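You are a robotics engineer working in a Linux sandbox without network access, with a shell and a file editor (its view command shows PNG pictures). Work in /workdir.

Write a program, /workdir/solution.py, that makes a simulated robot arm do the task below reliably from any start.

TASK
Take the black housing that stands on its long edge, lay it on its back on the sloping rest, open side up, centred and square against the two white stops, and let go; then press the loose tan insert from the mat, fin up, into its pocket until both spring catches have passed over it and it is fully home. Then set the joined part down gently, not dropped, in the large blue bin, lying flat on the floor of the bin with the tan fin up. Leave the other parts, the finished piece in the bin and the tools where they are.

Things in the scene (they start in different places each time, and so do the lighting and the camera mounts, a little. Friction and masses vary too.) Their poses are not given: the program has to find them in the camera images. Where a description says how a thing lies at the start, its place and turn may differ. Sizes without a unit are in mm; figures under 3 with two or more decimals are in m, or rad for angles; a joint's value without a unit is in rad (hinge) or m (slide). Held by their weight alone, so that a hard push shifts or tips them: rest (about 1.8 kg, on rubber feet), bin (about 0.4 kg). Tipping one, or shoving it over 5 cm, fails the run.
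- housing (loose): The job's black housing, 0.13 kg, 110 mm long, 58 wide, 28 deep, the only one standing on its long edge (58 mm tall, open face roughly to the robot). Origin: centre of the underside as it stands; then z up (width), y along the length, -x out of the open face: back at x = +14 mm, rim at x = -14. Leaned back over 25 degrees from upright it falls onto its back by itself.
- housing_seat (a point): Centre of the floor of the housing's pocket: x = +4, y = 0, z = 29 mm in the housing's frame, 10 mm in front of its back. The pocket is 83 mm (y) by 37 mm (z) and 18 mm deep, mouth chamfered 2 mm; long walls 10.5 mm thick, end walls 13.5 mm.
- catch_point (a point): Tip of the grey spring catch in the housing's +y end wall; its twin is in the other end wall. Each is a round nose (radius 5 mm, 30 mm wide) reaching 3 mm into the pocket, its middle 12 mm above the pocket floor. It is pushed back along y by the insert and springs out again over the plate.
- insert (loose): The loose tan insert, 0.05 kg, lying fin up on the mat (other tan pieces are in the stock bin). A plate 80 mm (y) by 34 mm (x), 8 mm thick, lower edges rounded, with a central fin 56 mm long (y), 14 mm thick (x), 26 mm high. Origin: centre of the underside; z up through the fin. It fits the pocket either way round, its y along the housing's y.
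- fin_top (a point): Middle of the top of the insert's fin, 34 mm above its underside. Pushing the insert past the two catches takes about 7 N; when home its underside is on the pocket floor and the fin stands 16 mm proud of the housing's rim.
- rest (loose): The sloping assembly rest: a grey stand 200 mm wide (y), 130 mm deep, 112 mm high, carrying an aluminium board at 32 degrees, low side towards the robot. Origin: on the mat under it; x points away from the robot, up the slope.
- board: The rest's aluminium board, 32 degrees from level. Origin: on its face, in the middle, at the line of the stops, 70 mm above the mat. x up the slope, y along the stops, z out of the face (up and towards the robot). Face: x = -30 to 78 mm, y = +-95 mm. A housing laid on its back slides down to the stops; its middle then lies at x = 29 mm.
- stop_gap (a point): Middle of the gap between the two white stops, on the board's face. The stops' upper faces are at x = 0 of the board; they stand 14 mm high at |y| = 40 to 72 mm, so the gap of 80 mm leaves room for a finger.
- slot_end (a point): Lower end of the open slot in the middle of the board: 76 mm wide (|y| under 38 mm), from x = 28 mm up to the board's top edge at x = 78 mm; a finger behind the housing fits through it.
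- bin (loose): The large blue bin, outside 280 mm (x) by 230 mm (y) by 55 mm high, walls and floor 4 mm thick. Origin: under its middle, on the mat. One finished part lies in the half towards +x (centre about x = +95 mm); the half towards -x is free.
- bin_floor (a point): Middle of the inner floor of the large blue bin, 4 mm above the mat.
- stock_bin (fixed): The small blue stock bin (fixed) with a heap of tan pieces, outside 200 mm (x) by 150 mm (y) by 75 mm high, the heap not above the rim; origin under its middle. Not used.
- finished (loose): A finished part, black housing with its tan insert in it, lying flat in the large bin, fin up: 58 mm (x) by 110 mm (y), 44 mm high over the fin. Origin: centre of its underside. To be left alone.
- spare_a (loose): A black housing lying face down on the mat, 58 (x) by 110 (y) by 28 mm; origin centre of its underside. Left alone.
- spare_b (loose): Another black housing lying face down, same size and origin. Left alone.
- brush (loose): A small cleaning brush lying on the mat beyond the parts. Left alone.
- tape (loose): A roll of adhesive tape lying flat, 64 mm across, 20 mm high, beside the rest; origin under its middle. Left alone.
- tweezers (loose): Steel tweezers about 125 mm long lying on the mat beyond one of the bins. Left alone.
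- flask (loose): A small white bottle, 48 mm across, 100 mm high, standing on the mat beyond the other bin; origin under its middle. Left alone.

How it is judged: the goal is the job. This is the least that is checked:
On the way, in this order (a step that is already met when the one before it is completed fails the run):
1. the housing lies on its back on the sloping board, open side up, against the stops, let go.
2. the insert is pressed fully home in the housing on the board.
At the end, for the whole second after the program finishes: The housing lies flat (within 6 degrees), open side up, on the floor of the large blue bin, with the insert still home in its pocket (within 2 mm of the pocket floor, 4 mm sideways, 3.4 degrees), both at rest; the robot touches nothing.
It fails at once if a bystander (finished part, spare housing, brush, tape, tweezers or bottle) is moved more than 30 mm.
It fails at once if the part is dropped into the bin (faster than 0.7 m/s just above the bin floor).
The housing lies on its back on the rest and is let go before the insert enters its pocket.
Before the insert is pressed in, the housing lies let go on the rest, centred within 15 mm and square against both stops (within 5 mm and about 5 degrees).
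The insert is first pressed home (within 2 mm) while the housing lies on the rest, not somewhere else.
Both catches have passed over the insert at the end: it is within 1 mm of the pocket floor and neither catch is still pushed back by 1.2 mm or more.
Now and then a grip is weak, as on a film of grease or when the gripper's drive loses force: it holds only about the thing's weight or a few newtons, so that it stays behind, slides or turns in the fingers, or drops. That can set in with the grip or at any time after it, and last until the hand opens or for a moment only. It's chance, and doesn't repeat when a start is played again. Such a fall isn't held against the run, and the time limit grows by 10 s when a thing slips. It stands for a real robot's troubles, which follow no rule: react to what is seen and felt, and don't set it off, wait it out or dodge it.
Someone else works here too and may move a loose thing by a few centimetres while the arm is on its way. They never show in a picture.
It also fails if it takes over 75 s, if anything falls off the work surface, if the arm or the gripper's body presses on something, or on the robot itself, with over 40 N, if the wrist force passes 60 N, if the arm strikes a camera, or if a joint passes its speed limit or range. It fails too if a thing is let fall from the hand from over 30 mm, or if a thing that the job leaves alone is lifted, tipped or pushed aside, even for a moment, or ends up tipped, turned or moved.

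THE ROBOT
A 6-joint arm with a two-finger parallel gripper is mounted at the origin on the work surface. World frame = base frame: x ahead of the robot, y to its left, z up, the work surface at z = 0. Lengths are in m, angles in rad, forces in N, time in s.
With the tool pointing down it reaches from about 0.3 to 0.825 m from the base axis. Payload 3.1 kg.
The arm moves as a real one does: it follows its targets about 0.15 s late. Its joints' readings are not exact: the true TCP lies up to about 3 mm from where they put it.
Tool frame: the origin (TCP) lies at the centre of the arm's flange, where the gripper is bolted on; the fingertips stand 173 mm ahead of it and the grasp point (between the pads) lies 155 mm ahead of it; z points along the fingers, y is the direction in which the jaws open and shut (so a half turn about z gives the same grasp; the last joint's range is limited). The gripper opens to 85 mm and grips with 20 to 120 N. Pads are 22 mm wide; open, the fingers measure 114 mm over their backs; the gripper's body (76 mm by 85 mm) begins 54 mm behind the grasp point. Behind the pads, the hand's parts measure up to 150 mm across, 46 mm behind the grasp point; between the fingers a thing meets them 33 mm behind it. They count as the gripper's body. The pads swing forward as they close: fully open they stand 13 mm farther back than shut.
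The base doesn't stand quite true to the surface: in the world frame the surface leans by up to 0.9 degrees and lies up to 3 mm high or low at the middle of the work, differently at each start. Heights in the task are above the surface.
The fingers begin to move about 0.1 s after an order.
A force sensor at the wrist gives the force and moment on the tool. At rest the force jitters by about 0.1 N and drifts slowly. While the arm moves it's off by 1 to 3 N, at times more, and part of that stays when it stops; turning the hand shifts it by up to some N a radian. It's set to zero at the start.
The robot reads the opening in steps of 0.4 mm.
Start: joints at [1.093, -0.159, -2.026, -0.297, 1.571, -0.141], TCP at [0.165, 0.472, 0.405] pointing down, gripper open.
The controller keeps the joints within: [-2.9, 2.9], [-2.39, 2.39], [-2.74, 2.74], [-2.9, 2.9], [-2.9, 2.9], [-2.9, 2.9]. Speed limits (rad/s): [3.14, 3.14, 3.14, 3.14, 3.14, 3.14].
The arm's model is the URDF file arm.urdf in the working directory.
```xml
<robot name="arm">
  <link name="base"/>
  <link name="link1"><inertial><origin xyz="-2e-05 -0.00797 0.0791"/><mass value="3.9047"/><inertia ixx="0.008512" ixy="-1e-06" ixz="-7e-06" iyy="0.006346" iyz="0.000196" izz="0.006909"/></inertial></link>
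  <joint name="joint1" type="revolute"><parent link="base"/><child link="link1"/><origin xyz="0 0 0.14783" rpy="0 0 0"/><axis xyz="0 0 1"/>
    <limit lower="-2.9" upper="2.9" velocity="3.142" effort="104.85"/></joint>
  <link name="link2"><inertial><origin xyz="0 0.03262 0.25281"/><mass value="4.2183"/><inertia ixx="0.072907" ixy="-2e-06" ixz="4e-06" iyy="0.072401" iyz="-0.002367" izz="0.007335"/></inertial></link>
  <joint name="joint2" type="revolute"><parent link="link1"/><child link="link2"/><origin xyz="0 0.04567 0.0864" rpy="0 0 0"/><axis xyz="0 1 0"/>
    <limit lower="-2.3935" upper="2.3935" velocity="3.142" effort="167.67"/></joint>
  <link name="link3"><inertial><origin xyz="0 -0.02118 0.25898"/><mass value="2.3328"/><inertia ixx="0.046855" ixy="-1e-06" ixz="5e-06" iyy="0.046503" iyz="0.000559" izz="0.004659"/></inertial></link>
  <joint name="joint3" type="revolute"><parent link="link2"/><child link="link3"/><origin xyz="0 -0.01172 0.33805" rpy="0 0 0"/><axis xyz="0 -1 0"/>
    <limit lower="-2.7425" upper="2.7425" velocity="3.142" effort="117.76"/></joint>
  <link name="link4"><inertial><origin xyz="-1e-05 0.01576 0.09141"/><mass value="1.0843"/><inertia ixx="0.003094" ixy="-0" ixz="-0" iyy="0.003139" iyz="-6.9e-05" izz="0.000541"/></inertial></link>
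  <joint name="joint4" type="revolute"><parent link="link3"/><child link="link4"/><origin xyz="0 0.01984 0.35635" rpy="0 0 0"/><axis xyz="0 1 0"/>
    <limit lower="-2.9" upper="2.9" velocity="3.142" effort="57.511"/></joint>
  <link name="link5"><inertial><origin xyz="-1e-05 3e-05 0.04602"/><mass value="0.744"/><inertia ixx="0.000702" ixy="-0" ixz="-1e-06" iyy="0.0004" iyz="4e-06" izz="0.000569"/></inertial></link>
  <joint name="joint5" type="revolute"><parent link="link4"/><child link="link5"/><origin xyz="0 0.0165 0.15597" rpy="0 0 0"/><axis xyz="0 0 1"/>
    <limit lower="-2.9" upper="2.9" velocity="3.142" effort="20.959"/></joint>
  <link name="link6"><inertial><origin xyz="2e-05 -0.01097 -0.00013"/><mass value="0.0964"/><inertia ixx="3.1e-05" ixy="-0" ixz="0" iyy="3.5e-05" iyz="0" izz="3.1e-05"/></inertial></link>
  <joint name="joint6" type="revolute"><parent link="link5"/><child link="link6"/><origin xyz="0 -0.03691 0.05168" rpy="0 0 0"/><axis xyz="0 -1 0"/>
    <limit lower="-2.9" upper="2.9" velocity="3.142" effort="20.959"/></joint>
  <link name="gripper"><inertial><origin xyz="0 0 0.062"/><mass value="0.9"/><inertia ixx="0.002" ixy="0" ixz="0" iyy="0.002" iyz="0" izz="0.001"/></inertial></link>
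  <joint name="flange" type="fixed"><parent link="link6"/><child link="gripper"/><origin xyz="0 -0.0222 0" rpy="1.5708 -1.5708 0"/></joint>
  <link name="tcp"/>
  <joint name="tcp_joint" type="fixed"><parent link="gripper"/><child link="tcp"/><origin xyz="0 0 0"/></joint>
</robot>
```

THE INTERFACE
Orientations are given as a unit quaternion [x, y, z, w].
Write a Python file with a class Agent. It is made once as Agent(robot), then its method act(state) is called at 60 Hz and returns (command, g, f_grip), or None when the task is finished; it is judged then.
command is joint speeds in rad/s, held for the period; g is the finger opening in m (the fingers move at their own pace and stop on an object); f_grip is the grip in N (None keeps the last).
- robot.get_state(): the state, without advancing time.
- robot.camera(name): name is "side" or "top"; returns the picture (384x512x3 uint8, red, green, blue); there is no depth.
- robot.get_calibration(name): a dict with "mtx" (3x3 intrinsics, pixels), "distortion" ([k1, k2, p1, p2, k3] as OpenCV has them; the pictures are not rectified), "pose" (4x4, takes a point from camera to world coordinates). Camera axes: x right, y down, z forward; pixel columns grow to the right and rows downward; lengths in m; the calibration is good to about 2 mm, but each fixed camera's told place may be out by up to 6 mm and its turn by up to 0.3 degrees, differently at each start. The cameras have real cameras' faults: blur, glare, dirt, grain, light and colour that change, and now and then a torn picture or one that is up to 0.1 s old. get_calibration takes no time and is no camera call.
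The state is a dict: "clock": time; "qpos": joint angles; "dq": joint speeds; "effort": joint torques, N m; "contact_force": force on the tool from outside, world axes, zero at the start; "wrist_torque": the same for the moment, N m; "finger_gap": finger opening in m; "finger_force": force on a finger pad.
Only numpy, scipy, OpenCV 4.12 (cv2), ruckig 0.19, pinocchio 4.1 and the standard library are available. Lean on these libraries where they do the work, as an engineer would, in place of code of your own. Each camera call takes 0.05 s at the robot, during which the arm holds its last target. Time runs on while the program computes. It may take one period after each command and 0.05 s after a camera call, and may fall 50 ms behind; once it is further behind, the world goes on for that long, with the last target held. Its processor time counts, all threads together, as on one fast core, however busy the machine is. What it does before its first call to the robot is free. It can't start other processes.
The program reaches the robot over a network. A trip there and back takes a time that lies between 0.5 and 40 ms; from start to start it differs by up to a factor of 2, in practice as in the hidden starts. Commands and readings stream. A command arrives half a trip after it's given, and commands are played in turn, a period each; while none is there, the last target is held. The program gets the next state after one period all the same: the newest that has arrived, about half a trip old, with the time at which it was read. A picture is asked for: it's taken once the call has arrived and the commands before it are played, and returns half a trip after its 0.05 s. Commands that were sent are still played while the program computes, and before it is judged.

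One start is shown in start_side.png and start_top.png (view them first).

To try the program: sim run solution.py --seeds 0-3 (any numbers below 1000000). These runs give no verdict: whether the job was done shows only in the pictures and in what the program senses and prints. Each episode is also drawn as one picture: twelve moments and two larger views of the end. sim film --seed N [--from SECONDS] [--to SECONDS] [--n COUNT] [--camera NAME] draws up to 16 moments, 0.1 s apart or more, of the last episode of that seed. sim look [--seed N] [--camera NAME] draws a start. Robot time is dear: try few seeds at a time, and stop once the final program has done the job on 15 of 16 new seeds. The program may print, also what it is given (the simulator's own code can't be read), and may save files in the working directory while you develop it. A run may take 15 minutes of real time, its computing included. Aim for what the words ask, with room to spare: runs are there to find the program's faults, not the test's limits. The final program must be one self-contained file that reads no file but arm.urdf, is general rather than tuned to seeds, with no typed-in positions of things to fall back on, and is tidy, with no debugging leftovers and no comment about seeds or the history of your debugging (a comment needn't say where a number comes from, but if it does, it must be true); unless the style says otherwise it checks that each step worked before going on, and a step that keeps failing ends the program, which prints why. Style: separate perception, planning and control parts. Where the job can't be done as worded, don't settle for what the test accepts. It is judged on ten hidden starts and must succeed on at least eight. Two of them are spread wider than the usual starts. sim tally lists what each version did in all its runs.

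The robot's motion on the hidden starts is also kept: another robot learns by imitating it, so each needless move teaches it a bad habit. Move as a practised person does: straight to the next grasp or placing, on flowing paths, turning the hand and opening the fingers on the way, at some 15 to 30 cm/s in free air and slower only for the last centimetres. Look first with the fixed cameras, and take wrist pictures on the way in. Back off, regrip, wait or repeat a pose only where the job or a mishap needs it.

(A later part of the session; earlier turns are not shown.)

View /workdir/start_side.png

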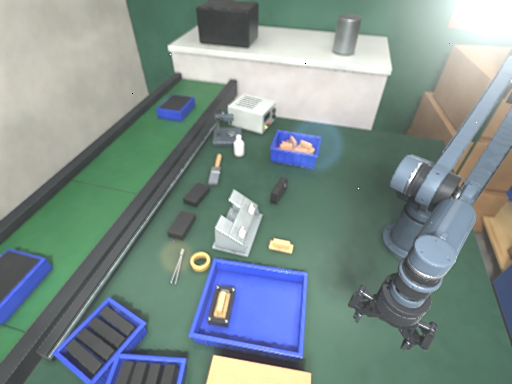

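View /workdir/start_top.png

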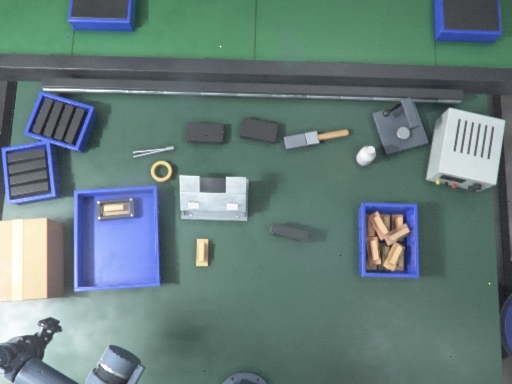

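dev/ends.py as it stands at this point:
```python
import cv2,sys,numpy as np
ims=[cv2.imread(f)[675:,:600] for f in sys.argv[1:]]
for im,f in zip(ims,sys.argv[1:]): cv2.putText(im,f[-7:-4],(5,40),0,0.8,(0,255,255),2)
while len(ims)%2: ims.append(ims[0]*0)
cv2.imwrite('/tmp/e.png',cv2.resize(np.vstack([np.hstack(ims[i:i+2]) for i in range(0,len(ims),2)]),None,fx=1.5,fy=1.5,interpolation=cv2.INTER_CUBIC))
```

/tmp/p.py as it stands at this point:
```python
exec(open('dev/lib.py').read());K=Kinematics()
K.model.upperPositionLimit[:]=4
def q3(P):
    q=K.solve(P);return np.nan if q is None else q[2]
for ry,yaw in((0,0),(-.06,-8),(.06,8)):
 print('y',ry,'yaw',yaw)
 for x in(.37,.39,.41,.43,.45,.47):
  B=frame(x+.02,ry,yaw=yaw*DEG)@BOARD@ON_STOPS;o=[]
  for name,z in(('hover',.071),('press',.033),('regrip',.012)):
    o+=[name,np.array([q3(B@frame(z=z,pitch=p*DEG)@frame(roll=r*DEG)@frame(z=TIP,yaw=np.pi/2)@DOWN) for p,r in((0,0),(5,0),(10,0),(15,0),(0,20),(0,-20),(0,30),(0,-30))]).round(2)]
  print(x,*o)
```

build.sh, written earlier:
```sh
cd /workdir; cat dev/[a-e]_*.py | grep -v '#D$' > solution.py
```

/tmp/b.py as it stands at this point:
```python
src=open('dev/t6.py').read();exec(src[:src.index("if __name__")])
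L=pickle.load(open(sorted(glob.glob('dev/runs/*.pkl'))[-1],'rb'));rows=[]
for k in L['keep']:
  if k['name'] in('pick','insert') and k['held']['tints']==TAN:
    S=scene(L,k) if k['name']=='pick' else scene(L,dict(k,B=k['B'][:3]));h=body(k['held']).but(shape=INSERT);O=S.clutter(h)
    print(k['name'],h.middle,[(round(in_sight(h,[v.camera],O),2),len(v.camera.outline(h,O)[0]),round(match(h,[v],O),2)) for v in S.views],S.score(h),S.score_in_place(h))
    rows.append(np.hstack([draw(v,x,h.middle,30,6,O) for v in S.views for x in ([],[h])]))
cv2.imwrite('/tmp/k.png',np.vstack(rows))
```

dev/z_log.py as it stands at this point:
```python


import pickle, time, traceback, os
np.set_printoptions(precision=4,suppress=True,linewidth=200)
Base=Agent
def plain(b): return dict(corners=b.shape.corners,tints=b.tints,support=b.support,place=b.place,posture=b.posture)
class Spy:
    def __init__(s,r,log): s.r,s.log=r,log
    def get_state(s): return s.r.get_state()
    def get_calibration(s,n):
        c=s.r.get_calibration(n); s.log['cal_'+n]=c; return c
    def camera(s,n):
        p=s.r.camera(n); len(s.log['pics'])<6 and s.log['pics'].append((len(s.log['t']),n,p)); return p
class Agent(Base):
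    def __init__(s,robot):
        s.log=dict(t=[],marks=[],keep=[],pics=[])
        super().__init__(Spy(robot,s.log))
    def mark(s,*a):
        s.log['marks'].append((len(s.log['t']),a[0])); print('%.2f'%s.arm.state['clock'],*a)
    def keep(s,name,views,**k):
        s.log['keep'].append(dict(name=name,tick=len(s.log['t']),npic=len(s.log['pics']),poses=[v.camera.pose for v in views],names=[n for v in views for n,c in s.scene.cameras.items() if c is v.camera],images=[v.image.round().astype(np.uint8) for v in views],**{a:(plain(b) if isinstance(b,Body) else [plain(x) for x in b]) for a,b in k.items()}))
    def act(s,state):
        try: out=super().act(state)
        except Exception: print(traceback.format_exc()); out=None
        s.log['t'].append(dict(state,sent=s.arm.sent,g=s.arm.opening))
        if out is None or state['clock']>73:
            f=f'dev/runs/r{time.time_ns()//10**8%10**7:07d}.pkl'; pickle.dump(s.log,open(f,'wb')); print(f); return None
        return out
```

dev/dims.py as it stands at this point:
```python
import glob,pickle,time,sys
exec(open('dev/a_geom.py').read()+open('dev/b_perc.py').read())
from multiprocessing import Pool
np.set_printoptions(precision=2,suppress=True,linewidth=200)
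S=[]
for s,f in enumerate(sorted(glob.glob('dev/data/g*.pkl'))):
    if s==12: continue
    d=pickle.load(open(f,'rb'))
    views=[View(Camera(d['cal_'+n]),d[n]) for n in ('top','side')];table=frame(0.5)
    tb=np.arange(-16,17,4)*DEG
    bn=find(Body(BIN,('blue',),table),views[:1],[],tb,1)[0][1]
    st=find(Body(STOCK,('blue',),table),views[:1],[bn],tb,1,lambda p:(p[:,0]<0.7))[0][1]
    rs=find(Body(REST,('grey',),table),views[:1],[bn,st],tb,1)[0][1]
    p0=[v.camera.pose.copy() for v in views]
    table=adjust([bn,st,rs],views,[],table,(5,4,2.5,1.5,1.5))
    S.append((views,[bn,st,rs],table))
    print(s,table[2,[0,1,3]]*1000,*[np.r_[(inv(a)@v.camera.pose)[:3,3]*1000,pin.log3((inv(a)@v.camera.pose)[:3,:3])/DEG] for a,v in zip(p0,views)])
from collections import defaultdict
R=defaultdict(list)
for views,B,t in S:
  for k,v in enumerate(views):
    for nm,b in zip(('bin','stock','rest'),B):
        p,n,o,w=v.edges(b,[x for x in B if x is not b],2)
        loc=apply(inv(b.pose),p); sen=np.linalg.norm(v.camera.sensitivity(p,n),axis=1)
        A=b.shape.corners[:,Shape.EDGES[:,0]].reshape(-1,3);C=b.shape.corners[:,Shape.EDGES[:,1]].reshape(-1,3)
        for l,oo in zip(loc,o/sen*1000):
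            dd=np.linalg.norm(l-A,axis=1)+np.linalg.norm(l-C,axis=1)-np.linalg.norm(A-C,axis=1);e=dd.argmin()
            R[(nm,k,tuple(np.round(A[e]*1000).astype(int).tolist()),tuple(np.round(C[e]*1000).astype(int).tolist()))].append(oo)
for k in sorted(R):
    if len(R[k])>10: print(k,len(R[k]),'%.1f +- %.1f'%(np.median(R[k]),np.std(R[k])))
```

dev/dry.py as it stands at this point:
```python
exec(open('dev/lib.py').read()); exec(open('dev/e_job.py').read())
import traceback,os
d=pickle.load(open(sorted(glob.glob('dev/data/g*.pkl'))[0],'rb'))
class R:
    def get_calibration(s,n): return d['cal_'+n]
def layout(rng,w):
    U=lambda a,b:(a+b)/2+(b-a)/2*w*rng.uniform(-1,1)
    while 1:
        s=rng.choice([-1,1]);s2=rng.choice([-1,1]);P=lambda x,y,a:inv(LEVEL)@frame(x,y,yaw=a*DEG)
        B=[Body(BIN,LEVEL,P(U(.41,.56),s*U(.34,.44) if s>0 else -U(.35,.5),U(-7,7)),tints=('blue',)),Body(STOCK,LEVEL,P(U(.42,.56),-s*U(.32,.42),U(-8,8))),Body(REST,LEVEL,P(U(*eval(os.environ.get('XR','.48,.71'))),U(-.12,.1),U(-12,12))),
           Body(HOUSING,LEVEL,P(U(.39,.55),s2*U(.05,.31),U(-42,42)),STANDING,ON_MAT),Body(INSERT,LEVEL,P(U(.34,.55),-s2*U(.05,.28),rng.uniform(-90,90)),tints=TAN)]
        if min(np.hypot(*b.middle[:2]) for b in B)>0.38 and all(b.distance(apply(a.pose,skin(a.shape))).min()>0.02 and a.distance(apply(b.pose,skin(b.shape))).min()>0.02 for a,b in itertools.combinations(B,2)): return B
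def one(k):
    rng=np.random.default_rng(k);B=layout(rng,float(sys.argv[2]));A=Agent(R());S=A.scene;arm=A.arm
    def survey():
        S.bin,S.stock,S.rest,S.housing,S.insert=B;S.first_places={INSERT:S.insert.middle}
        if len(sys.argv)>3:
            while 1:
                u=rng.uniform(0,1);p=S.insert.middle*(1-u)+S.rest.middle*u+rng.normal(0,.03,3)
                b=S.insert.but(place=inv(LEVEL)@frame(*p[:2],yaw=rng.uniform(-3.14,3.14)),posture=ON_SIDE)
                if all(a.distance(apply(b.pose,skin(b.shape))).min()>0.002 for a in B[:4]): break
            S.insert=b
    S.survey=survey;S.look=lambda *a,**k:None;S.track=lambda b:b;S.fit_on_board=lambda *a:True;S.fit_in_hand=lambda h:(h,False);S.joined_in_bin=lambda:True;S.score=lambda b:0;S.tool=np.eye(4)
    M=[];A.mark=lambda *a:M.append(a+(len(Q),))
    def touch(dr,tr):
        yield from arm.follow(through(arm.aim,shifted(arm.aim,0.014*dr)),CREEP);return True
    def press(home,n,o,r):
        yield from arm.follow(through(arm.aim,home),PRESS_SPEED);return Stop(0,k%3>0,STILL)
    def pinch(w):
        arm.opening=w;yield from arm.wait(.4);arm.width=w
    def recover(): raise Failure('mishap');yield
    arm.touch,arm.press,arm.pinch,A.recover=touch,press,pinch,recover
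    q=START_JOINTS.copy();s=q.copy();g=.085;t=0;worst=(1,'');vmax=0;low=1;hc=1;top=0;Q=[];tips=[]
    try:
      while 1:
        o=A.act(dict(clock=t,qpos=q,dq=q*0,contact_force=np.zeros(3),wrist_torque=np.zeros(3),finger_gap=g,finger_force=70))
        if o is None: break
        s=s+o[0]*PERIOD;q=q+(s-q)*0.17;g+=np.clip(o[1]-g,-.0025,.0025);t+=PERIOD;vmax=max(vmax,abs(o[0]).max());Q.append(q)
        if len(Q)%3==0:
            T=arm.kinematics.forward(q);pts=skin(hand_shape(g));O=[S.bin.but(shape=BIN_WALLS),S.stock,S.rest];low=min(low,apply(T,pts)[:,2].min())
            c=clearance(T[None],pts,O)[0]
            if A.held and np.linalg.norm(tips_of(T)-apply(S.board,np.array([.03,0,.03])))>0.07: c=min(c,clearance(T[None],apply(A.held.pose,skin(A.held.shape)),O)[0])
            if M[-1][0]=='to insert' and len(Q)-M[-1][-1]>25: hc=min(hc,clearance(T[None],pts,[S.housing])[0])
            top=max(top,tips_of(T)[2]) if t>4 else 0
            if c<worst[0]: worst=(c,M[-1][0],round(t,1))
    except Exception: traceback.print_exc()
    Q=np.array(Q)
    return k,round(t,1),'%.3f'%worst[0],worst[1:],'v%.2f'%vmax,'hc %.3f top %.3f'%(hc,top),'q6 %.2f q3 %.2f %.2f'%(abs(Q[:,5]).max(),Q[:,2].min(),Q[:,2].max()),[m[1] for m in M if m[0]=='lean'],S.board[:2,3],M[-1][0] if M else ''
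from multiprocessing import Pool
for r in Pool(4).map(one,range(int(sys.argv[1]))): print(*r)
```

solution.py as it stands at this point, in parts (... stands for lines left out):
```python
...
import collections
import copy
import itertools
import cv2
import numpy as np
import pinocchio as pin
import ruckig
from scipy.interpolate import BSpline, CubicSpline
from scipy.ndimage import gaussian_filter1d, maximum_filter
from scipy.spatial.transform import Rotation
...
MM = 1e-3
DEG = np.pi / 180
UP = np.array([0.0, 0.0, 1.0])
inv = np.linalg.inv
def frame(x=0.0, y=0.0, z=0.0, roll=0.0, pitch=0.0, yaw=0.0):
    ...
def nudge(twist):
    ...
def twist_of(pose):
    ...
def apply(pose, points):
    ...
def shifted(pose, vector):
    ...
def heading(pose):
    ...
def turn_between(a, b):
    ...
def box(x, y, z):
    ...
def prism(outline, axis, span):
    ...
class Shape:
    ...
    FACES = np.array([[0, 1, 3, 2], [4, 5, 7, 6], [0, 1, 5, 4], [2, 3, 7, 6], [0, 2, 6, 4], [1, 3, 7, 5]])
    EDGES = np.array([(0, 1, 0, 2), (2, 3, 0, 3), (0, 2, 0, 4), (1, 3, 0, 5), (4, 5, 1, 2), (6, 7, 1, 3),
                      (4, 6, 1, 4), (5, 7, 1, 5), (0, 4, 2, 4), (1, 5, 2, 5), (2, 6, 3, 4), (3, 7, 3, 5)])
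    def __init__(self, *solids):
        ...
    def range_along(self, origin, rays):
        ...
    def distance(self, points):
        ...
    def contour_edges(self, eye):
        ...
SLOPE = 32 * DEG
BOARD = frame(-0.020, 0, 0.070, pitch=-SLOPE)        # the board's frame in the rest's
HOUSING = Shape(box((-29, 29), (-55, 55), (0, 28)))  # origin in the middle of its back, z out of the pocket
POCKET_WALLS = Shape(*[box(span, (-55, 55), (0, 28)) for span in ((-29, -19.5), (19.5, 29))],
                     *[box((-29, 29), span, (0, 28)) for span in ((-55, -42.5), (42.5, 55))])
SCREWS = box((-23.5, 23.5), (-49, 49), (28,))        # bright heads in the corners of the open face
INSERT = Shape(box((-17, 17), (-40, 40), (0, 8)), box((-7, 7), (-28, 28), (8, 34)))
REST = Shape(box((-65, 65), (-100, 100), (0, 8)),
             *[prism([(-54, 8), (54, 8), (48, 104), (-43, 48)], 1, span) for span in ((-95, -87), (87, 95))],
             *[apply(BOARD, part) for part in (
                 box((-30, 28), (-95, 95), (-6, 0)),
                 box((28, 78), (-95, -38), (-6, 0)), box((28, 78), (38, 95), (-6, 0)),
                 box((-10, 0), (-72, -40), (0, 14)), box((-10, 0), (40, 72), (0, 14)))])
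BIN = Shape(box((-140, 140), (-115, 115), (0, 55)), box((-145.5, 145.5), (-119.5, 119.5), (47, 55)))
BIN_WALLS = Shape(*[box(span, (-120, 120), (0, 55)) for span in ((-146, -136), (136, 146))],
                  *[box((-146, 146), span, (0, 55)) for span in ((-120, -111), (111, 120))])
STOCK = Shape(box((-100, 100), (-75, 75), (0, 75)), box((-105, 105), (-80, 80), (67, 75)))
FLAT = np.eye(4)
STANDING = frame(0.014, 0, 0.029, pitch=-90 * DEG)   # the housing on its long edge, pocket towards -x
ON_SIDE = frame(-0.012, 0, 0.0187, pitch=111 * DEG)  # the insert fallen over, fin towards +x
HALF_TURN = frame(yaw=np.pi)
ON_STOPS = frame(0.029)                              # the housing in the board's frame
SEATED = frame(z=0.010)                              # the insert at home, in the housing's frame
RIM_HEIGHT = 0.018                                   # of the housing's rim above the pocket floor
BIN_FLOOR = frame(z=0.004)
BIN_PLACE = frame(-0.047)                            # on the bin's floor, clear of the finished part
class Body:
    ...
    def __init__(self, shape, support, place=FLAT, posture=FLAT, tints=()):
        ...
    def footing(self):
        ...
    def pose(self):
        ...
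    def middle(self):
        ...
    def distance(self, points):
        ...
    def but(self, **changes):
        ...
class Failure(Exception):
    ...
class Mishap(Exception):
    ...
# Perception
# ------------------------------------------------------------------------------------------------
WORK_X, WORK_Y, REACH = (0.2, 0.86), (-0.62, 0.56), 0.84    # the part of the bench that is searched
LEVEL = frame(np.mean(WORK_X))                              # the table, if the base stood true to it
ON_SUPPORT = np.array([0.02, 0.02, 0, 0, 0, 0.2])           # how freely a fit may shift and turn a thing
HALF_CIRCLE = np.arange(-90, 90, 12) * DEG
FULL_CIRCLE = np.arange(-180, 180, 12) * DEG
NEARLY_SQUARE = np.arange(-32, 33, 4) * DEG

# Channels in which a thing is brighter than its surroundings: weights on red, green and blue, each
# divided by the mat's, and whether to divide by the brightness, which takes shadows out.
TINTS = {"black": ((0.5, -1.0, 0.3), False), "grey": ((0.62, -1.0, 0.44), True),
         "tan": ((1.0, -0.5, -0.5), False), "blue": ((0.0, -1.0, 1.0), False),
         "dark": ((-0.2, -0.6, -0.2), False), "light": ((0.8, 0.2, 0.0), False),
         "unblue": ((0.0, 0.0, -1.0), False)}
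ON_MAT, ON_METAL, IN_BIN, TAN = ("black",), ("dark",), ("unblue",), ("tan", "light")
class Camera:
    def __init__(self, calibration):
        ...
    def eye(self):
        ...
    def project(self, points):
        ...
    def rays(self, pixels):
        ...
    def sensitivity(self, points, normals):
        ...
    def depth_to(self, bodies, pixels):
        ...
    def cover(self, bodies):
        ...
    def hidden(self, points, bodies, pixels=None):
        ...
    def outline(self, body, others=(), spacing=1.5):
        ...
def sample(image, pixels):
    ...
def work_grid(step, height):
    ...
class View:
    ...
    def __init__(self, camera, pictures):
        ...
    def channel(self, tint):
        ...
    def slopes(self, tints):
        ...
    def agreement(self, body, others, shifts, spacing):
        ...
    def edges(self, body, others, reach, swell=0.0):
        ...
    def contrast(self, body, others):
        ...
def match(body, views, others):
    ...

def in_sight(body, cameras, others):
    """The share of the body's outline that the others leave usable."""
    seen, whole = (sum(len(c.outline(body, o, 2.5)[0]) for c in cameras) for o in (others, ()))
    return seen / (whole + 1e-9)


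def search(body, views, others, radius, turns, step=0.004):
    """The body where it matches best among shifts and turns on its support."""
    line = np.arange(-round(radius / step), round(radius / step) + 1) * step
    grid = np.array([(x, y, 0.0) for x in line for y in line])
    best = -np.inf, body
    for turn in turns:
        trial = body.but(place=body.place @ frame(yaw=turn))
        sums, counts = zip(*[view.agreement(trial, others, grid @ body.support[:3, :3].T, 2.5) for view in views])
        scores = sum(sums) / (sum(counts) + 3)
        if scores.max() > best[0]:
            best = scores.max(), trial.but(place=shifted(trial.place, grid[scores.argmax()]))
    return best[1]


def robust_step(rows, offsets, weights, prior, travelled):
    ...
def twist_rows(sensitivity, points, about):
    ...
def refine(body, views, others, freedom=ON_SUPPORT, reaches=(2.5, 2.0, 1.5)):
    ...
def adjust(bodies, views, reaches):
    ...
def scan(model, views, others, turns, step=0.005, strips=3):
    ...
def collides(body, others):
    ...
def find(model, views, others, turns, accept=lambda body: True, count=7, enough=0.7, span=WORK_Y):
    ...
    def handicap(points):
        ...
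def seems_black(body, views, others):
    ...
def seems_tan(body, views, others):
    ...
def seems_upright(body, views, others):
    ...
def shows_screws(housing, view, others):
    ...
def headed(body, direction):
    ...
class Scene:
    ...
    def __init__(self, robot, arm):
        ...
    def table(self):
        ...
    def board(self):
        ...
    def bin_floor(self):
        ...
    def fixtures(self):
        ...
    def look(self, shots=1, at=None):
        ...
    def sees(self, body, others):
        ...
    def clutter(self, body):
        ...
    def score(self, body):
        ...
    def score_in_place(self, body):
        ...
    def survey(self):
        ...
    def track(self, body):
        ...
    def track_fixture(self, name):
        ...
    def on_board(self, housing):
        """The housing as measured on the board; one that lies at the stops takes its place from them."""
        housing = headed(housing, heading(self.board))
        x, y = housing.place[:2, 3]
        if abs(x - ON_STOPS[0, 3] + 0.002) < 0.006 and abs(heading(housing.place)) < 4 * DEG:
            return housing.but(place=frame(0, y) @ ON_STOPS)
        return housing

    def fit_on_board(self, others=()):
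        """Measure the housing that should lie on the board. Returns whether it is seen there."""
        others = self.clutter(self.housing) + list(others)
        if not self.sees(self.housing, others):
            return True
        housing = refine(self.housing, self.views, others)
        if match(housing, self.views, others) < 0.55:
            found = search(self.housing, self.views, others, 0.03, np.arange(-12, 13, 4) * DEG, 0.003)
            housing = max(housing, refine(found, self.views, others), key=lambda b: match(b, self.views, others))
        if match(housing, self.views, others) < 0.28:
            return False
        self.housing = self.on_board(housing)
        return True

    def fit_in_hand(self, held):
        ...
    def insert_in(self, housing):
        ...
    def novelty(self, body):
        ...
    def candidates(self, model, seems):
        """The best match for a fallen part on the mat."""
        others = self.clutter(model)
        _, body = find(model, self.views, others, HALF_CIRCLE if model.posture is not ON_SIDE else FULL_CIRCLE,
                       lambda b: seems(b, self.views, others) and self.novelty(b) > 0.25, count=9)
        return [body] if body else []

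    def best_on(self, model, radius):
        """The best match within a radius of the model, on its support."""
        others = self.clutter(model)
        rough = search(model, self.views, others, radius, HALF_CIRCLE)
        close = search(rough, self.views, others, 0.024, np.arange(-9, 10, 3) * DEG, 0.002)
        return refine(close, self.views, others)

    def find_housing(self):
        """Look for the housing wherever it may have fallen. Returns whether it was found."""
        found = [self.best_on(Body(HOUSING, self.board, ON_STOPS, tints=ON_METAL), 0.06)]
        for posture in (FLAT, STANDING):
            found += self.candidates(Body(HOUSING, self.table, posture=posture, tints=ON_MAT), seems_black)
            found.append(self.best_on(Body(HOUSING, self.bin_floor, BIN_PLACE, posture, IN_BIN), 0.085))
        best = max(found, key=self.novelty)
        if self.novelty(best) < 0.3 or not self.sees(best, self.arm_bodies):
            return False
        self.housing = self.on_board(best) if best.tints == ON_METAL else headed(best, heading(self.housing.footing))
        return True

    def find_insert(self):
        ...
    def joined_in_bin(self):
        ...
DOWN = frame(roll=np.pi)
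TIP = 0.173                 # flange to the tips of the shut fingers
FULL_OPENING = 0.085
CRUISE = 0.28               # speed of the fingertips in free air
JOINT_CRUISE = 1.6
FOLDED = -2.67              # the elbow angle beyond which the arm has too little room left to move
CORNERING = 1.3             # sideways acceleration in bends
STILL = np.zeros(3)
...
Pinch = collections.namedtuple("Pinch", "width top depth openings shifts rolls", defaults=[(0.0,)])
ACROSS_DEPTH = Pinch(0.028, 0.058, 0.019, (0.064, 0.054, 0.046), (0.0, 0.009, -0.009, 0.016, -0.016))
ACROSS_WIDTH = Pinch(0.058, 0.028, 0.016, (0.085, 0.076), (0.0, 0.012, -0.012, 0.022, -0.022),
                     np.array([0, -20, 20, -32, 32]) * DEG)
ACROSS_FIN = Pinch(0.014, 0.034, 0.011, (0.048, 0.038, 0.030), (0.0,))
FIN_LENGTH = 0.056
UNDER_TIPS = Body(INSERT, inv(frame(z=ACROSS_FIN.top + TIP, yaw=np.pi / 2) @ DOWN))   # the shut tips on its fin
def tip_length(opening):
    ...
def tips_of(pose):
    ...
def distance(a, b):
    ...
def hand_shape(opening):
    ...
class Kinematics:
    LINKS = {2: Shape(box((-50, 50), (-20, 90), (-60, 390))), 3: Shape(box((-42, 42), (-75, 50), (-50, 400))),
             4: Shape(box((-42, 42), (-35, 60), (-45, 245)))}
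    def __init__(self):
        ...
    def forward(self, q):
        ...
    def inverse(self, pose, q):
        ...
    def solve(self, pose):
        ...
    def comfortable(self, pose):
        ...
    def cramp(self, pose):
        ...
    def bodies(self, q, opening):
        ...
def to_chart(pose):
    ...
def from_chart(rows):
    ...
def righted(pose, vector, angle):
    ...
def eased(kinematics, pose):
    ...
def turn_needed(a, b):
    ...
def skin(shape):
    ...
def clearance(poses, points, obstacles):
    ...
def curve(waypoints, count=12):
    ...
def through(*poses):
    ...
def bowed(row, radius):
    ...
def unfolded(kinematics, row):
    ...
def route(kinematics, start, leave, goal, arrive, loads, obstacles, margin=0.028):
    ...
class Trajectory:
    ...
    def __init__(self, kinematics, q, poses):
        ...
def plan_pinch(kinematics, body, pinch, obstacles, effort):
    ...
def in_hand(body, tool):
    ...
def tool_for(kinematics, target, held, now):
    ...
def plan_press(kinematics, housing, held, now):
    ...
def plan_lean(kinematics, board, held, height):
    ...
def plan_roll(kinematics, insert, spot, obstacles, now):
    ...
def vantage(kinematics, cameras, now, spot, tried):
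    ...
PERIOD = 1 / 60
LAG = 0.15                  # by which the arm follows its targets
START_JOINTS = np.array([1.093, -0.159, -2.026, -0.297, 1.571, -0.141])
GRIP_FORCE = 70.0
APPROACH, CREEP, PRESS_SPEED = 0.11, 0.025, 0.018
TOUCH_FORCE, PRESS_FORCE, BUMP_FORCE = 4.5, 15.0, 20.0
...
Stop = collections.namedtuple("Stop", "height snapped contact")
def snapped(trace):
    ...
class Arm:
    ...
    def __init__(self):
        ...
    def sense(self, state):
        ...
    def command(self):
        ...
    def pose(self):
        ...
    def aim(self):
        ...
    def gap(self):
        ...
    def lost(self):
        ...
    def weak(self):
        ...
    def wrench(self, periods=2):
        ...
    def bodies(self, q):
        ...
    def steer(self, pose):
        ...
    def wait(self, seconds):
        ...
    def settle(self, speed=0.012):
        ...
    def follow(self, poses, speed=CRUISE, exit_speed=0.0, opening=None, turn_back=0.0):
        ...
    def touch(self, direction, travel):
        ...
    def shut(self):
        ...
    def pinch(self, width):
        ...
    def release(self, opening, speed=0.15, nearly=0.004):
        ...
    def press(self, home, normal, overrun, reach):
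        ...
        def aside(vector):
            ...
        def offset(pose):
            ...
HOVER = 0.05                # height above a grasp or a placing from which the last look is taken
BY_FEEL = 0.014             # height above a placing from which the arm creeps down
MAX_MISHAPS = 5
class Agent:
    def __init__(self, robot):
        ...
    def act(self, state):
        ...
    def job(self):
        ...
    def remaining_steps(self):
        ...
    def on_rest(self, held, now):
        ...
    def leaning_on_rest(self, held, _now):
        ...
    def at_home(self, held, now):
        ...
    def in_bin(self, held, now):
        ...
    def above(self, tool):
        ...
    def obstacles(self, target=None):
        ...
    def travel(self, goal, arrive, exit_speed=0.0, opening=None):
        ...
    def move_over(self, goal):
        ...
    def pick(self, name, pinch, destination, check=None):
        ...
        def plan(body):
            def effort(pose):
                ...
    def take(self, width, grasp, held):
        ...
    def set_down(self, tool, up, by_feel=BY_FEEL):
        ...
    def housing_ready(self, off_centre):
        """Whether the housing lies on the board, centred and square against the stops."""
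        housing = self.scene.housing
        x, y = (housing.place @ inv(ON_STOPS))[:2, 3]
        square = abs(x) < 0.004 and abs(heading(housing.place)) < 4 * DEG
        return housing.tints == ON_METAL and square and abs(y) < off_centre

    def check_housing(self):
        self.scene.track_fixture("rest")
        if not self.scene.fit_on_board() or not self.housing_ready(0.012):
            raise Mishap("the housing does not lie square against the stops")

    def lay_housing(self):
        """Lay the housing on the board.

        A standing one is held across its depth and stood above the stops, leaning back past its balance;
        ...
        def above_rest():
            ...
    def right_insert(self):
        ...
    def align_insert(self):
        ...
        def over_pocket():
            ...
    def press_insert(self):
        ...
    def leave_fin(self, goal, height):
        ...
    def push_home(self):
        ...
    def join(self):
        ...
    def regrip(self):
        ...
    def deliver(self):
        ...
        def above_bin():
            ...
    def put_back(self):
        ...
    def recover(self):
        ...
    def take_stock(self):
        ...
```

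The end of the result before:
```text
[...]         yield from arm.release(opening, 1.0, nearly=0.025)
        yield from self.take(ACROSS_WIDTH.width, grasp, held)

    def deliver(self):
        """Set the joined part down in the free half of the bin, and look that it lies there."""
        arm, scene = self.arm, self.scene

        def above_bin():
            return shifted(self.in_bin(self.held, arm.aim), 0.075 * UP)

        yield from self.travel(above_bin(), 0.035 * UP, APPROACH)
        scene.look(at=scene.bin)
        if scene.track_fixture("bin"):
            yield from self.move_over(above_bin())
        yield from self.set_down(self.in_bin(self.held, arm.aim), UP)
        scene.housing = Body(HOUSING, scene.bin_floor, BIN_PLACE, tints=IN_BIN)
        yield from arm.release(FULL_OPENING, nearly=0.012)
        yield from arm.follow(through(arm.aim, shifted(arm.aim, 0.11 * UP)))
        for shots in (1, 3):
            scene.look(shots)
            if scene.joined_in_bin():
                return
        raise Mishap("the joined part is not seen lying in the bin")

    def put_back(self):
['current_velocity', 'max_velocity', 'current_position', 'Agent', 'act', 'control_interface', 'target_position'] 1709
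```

```bash
cd /workdir; md5sum solution.py; sim run solution.py --seeds 614 | grep -v drawn; sim run solution.py --seeds 700-703 | grep -v drawn; python dev/ends.py $(ls -t pics/film_*_614.png | head -1) pics/film_*_70[0-3].png
```

View /tmp/e.png

```text
ffded6836941f51af35cbb5eb6471402  solution.py
seed 614: ran (34.98 s, 6.16 s of it while the program computed)
  peaks (forces smoothed over 0.04 s; joint_speed as a share of its limit): {'wrist_N': 9.82, 'joint_speed': 0.46}
  printed:
    At 3.9 s: the housing is not seen where it was.
    At 15.3 s: the housing does not lie square against the stops.
    At 19.8 s: the housing does not lie square against the stops.
    At 24.3 s: the housing does not lie square against the stops.
    At 28.9 s: the housing does not lie square against the stops.
    At 33.5 s: the housing does not lie square against the stops.
    Giving up: a step keeps going wrong.
1 run
seed 700: ran (25.06 s, 0.91 s of it while the program computed)
  peaks (forces smoothed over 0.04 s; joint_speed as a share of its limit): {'wrist_N': 17.31, 'joint_speed': 0.49}; upsets: ['housing was moved 31 mm at 2.4 s']
  printed:
    Done: the joined part lies in the bin.
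seed 701: ran (25.5 s, 1.08 s of it while the program computed)
  peaks (forces smoothed over 0.04 s; joint_speed as a share of its limit): {'wrist_N': 20.05, 'joint_speed': 0.49}; upsets: ['housing was moved 23 mm at 3.4 s']
  printed:
    Done: the joined part lies in the bin.
seed 702: ran (25.9 s, 1.11 s of it while the program computed)
  peaks (forces smoothed over 0.04 s; joint_speed as a share of its limit): {'wrist_N': 16.71, 'joint_speed': 0.47}
  printed:
    Done: the joined part lies in the bin.
seed 703: ran (26.49 s, 1.17 s of it while the program computed)
  peaks (forces smoothed over 0.04 s; joint_speed as a share of its limit): {'wrist_N': 18.61, 'joint_speed': 0.46}
  printed:
    Done: the joined part lies in the bin.
4 run
```

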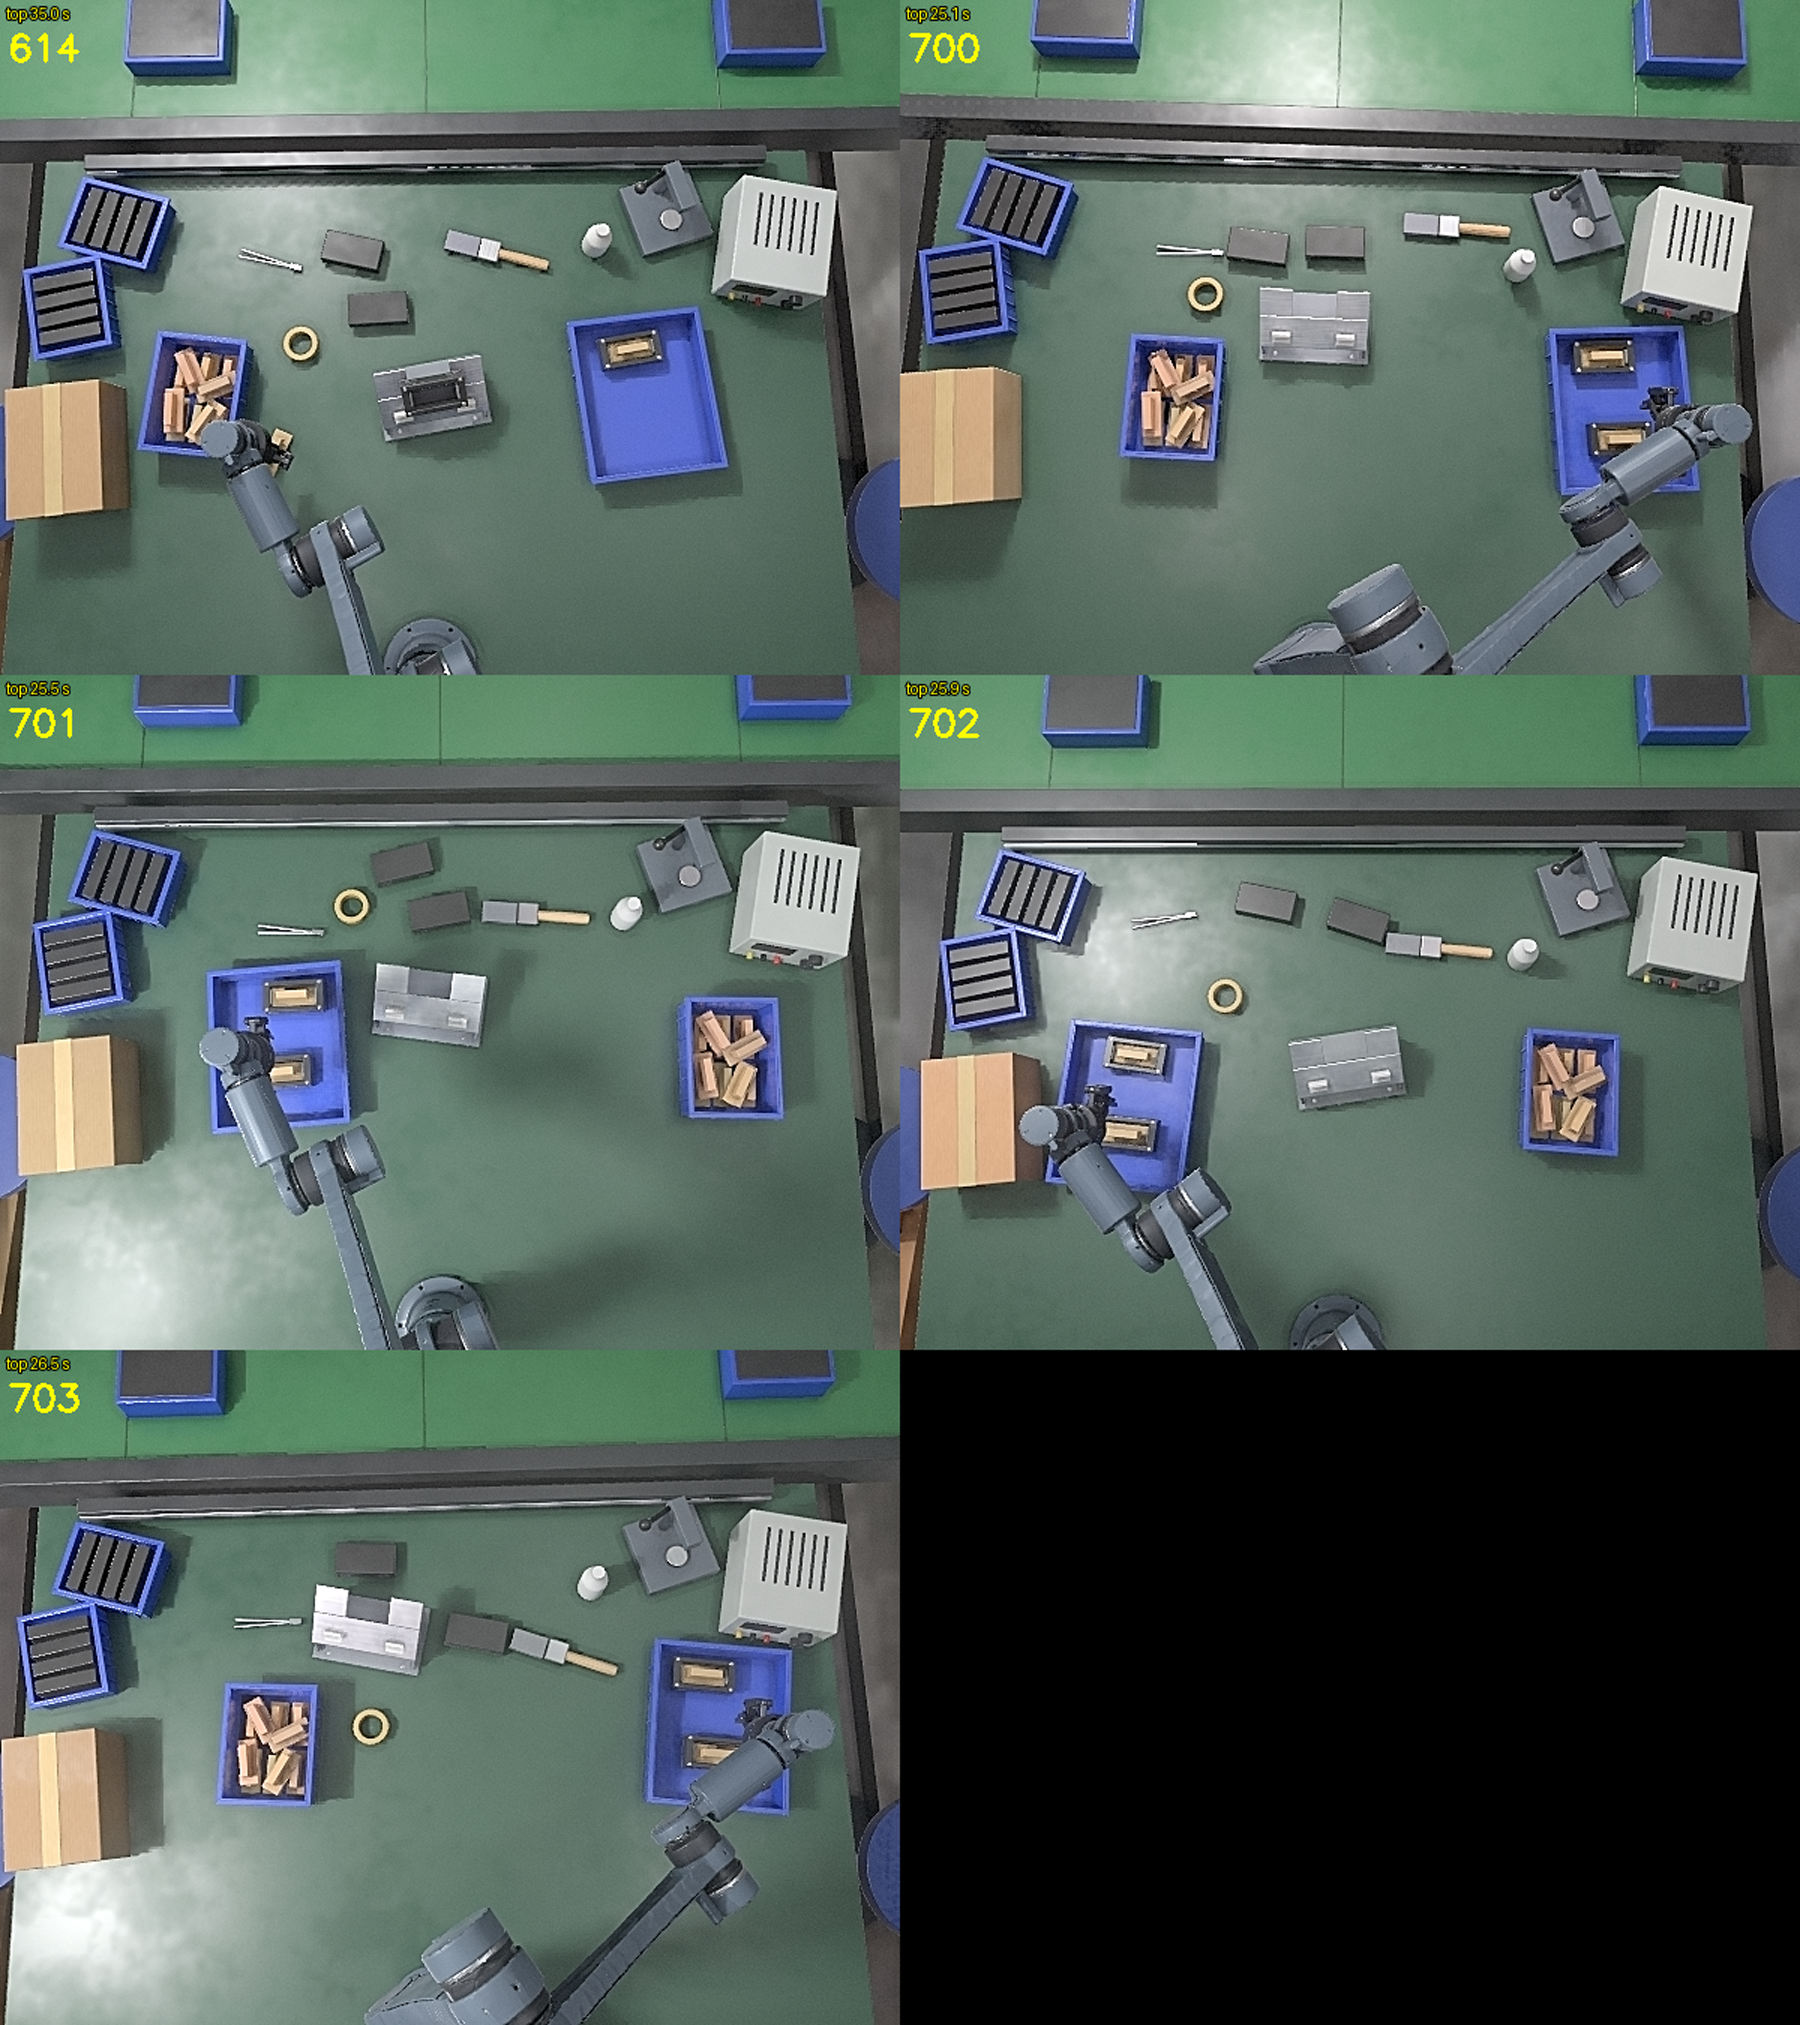

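```bash
cd /workdir; cat dev/[a-e]_*.py dev/z_log.py | sed "s/state\['clock'\]>73/state['clock']>17.5/" > dev/trial.py; sim run dev/trial.py --seeds 614 | sed 's/np\.float..//g'; cat > /tmp/b.py <<'E'
src=open('dev/t6.py').read();exec(src[:src.index("if __name__")])
L=pickle.load(open(sorted(glob.glob('dev/runs/*.pkl'))[-1],'rb'));rows=[]
for k in L['keep']:
  if k['name'] in('onboard','recover') and k['held']['tints']==ON_METAL:
    S=scene(L,k);S.housing=body(k['held']).but(shape=HOUSING);O=S.clutter(S.housing);raw=refine(S.housing,S.views,O);f=refine(search(S.housing,S.views,O,.03,np.arange(-12,13,4)*DEG,.003),S.views,O)
    print(k['name'],S.rest.middle,'rest %.2f'%S.score(S.rest))
    for h in(raw,f): print('  ',twist_of(h.place)*1000,'%.2f'%S.score(h),[(round(match(h,[v],O),2),len(v.camera.outline(h,O)[0])) for v in S.views])
    rows.append(np.hstack([draw(v,x,raw.middle,30,7,O) for v in S.views for x in ([],[raw,f])]))
cv2.imwrite('/tmp/k.png',np.vstack(rows))
E
python /tmp/b.py
```

View /tmp/k.png

```text
seed 614: ran (18.81 s, 1.75 s of it while the program computed)
  peaks (forces smoothed over 0.04 s; joint_speed as a share of its limit): {'wrist_N': 9.84, 'joint_speed': 0.41}
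  printed:
    0.78 to housing
    3.90 looked 1 0.11 None
    At 3.9 s: the housing is not seen where it was.
    5.72 stock None ('black',) [ 0.4268 -0.2017  0.0287] True [0.376  0.2777 0.0163] False False False
    5.72 to housing
    8.11 looked 1 0.11 None
    9.26 pinched 0.026424 [0.3662 0.5897 0.3123]
    11.19 housing in hand False [ 0.8992  0.149  -0.4547 -0.4265  1.1753 -9.6013]
    11.19 lean 43
    12.03 creep
    12.65 touch [-0.2069 -0.0453  1.9918]
    13.37 to insert
    15.28 on board [29.     -3.8042] 0.38
    15.28 looked 2 0.79 [0. 0. 0.]
    16.51 pinched 0.011744 [ 0.2223 -0.015   0.4906]
    dev/runs/r2271536.pkl
seed 614 drawn, picture: /workdir/pics/film_109_614.png
1 run
onboard [ 0.473 -0.011  0.056] rest 0.76
   [25.188 -3.852  0.     0.    -0.    -1.806] 0.49 [(0.56, 78), (0.25, 29)]
   [25.197 -3.804  0.     0.    -0.    -2.514] 0.49 [(0.56, 78), (0.25, 29)]
```

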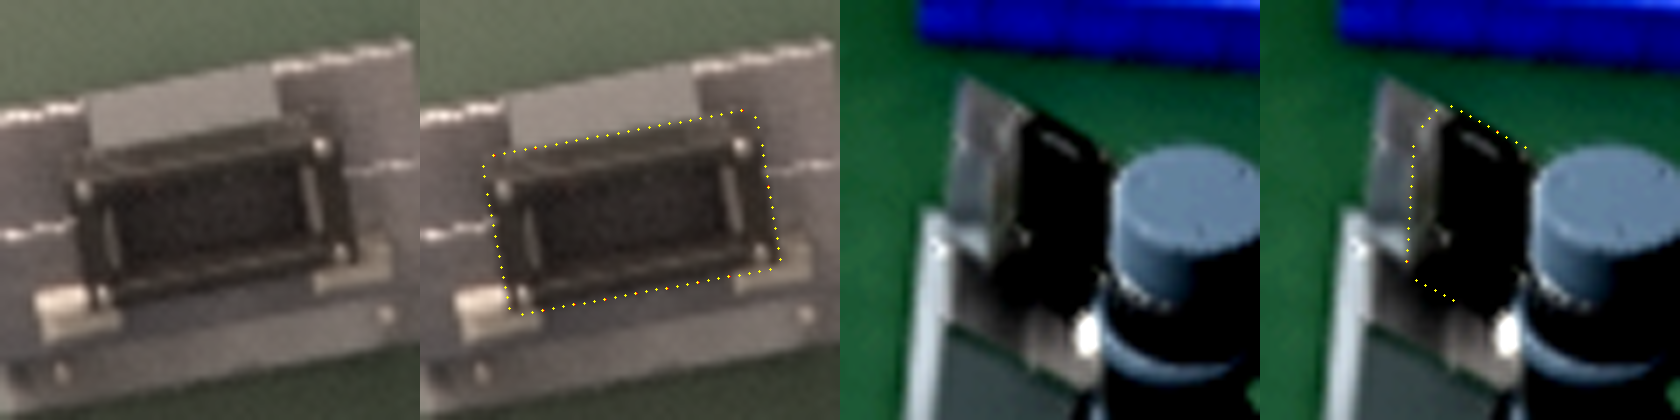

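```bash
cd /workdir; cat > /tmp/b.py <<'E'
src=open('dev/t6.py').read();exec(src[:src.index("if __name__")])
for f in sorted(glob.glob('dev/runs/*.pkl'))[1:]:
  L=pickle.load(open(f,'rb'))
  for k in [k for k in L['keep'] if k['name']=='onboard'][:1]:
    S=scene(L,k);S.housing=body(k['held']).but(shape=HOUSING);S.fit_on_board();O=S.clutter(S.housing);y=S.housing.place[1,3]
    print(f[-11:],np.array([S.score(S.housing.but(place=frame(x*MM,y))) for x in range(13,36,2)]).round(2))
E
python /tmp/b.py | tail -22; sim film --seed 614 --from 15 --to 15.2 --n 1 --camera top
```

```text
2223713.pkl [0.27 0.33 0.39 0.45 0.52 0.58 0.61 0.6  0.55 0.45 0.31 0.21]
2223980.pkl [0.27 0.29 0.32 0.39 0.47 0.54 0.57 0.54 0.46 0.37 0.28 0.23]
2224012.pkl [-0.17 -0.11  0.05  0.33  0.56  0.66  0.69  0.7   0.67  0.64  0.61  0.58]
2227206.pkl [0.24 0.26 0.31 0.39 0.48 0.55 0.59 0.59 0.57 0.53 0.47 0.38]
2230337.pkl [0.24 0.25 0.3  0.38 0.47 0.54 0.58 0.58 0.56 0.52 0.46 0.37]
2231455.pkl [0.01 0.02 0.08 0.15 0.26 0.4  0.49 0.53 0.52 0.48 0.42 0.36]
2232378.pkl [0.1  0.15 0.25 0.38 0.53 0.63 0.67 0.66 0.63 0.58 0.53 0.47]
2234290.pkl [0.24 0.26 0.3  0.38 0.47 0.54 0.58 0.58 0.56 0.52 0.46 0.38]
2234990.pkl [0.08 0.05 0.09 0.2  0.33 0.48 0.59 0.63 0.63 0.58 0.49 0.4 ]
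2236543.pkl [-0.    0.01  0.06  0.14  0.24  0.38  0.48  0.51  0.51  0.46  0.4   0.34]
2238121.pkl [0.19 0.22 0.29 0.39 0.5  0.59 0.62 0.61 0.57 0.5  0.41 0.31]
2239819.pkl [0.21 0.21 0.25 0.37 0.49 0.58 0.62 0.63 0.59 0.53 0.47 0.43]
2245951.pkl [0.03 0.03 0.07 0.14 0.25 0.37 0.48 0.54 0.52 0.45 0.38 0.34]
2246879.pkl [0.3  0.35 0.39 0.43 0.48 0.54 0.56 0.54 0.48 0.37 0.21 0.11]
2249854.pkl [0.19 0.24 0.28 0.32 0.37 0.42 0.45 0.47 0.48 0.45 0.38 0.29]
2251698.pkl [0.19 0.25 0.29 0.32 0.36 0.41 0.44 0.47 0.47 0.44 0.36 0.26]
2254736.pkl [0.02 0.04 0.12 0.23 0.35 0.49 0.62 0.66 0.63 0.56 0.47 0.4 ]
2256817.pkl [0.21 0.26 0.3  0.33 0.37 0.42 0.45 0.47 0.47 0.45 0.38 0.28]
2259516.pkl [0.16 0.24 0.3  0.31 0.31 0.3  0.3  0.29 0.26 0.21 0.18 0.13]
2263431.pkl [0.25 0.26 0.33 0.41 0.47 0.49 0.49 0.45 0.38 0.32 0.28 0.28]
2265020.pkl [0.25 0.27 0.31 0.39 0.48 0.57 0.62 0.64 0.61 0.54 0.44 0.37]
2271536.pkl [0.44 0.38 0.35 0.38 0.44 0.49 0.49 0.45 0.38 0.29 0.23 0.24]
picture: /workdir/pics/part_3_614.png
```

```bash
cd /workdir; python - <<'E'
def rep(a,b):
    global s
    assert s.count(a)==1,a
    s=s.replace(a,b)
p='dev/b_perc.py';s=open(p).read()
rep('''def search(body, views, others, radius, turns, step=0.004):
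    """The body where it matches best among shifts and turns on its support."""
    line = np.arange(-round(radius / step), round(radius / step) + 1) * step
    grid = np.array([(x, y, 0.0) for x in line for y in line])
''','''def search(body, views, others, radius, turns, step=0.004, least_x=-np.inf):
    """The body where it matches best among shifts and turns on its support."""
    line = np.arange(-round(radius / step), round(radius / step) + 1) * step
    grid = np.array([(x, y, 0.0) for x in line for y in line if body.place[0, 3] + x >= least_x])
''')
rep("NEARLY_SQUARE = np.arange(-32, 33, 4) * DEG\n","NEARLY_SQUARE = np.arange(-32, 33, 4) * DEG\nAT_STOPS = (0.021, 0.033)       # the x on the board at which a housing that lies at the stops may appear\n")
rep("if abs(x - ON_STOPS[0, 3] + 0.002) < 0.006 and","if AT_STOPS[0] - 0.003 < x < AT_STOPS[1] and")
rep("np.arange(-12, 13, 4) * DEG, 0.003)\n            housing","np.arange(-12, 13, 4) * DEG, 0.003, AT_STOPS[0])\n            housing")
rep("def best_on(self, model, radius):","def best_on(self, model, radius, least_x=-np.inf):")
rep("radius, HALF_CIRCLE)","radius, HALF_CIRCLE, 0.004, least_x)")
rep("* DEG, 0.002)\n        return refine(close","* DEG, 0.002, least_x)\n        return refine(close")
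rep("tints=ON_METAL), 0.06)]","tints=ON_METAL), 0.06, AT_STOPS[0])]")
open(p,'w').write(s)
p='dev/e_job.py';s=open(p).read()
rep("""    def check_housing(self):
""","""    def check_housing(self):
        if self.just_found:
            return
""")
open(p,'w').write(s)
E
bash dev/build.sh; awk 'length>120' solution.py; cat > /tmp/p.py <<'E'
src=open('dev/t6.py').read();exec(src[:src.index("if __name__")])
rng=np.random.default_rng(0)
for f in sorted(glob.glob('dev/runs/*.pkl'))[1:]:
    L=pickle.load(open(f,'rb'));o=[]
    for k in L['keep']:
        if k['name']=='onboard' or k['name']=='recover' and k['held']['tints']==ON_METAL and not o:
            S=scene(L,k);H=body(k['held']).but(shape=HOUSING);S.housing=H;h=S.on_board(S.best_on(Body(HOUSING,S.board,ON_STOPS,tints=ON_METAL),.06,AT_STOPS[0]));r=[]
            for dy in(-.008,0,.008):
                S.housing=H.but(place=frame(.029,dy));ok=S.fit_on_board();r.append('%s%.0f,%.0f'%(''if ok else'X',*S.housing.place[:2,3]*1000))
            o.append('%.0f,%.0f | '%(*h.place[:2,3]*1000,)+' '.join(r));break
    if o:print(f[-11:],*o)
E
OMP_NUM_THREADS=1 python /tmp/p.py; OMP_NUM_THREADS=1 python dev/dry.py 12 1.0 | grep -E 'Giv|Err|reach'
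```

```text
2212000.pkl 29,1 | 29,1 29,1 29,1
2212027.pkl 29,2 | 29,2 29,2 29,2
2212238.pkl 29,-3 | 29,-3 29,-2 29,-2
2212258.pkl 29,-6 | 29,-6 29,-6 29,-6
2217517.pkl 29,1 | 29,1 29,1 29,1
2223182.pkl 29,0 | 29,0 29,0 29,0
2223232.pkl 29,-4 | 29,-4 29,-4 29,-4
2223295.pkl 29,-0 | 29,-0 29,-0 29,-0
2223713.pkl 29,-0 | 29,-0 29,-0 29,-0
2223980.pkl 29,3 | 29,3 29,3 29,3
2224012.pkl 29,0 | 29,0 29,0 29,0
2227206.pkl 29,2 | 29,2 29,2 29,2
2230337.pkl 29,2 | 29,2 29,2 29,2
2231455.pkl 29,7 | 29,7 29,7 29,7
2232378.pkl 29,1 | 29,1 29,1 29,1
2234290.pkl 29,2 | 29,2 29,2 29,2
2234990.pkl 29,3 | 29,3 29,3 29,3
2236543.pkl 29,6 | 29,6 29,6 29,6
2238121.pkl 29,1 | 29,1 29,1 29,1
2239819.pkl 29,4 | 29,4 29,4 29,4
2243436.pkl 29,-1 | 29,-1 29,-1 29,-1
2245951.pkl 29,-3 | 29,-3 29,-3 29,-3
2246879.pkl 29,-1 | 29,-1 29,-1 29,-1
2249854.pkl 29,14 | 29,14 29,14 29,14
2251698.pkl 29,12 | 29,12 29,12 29,12
2254736.pkl 29,12 | 29,12 29,12 29,12
2256817.pkl 29,7 | 29,7 29,7 29,7
2259516.pkl 16,13 | 20,12 19,12 19,12
2263431.pkl 29,-3 | 29,-3 29,-3 29,-3
2265020.pkl 29,2 | 29,2 29,3 29,3
2271536.pkl 29,-4 | 29,-4 29,-4 29,-4
```

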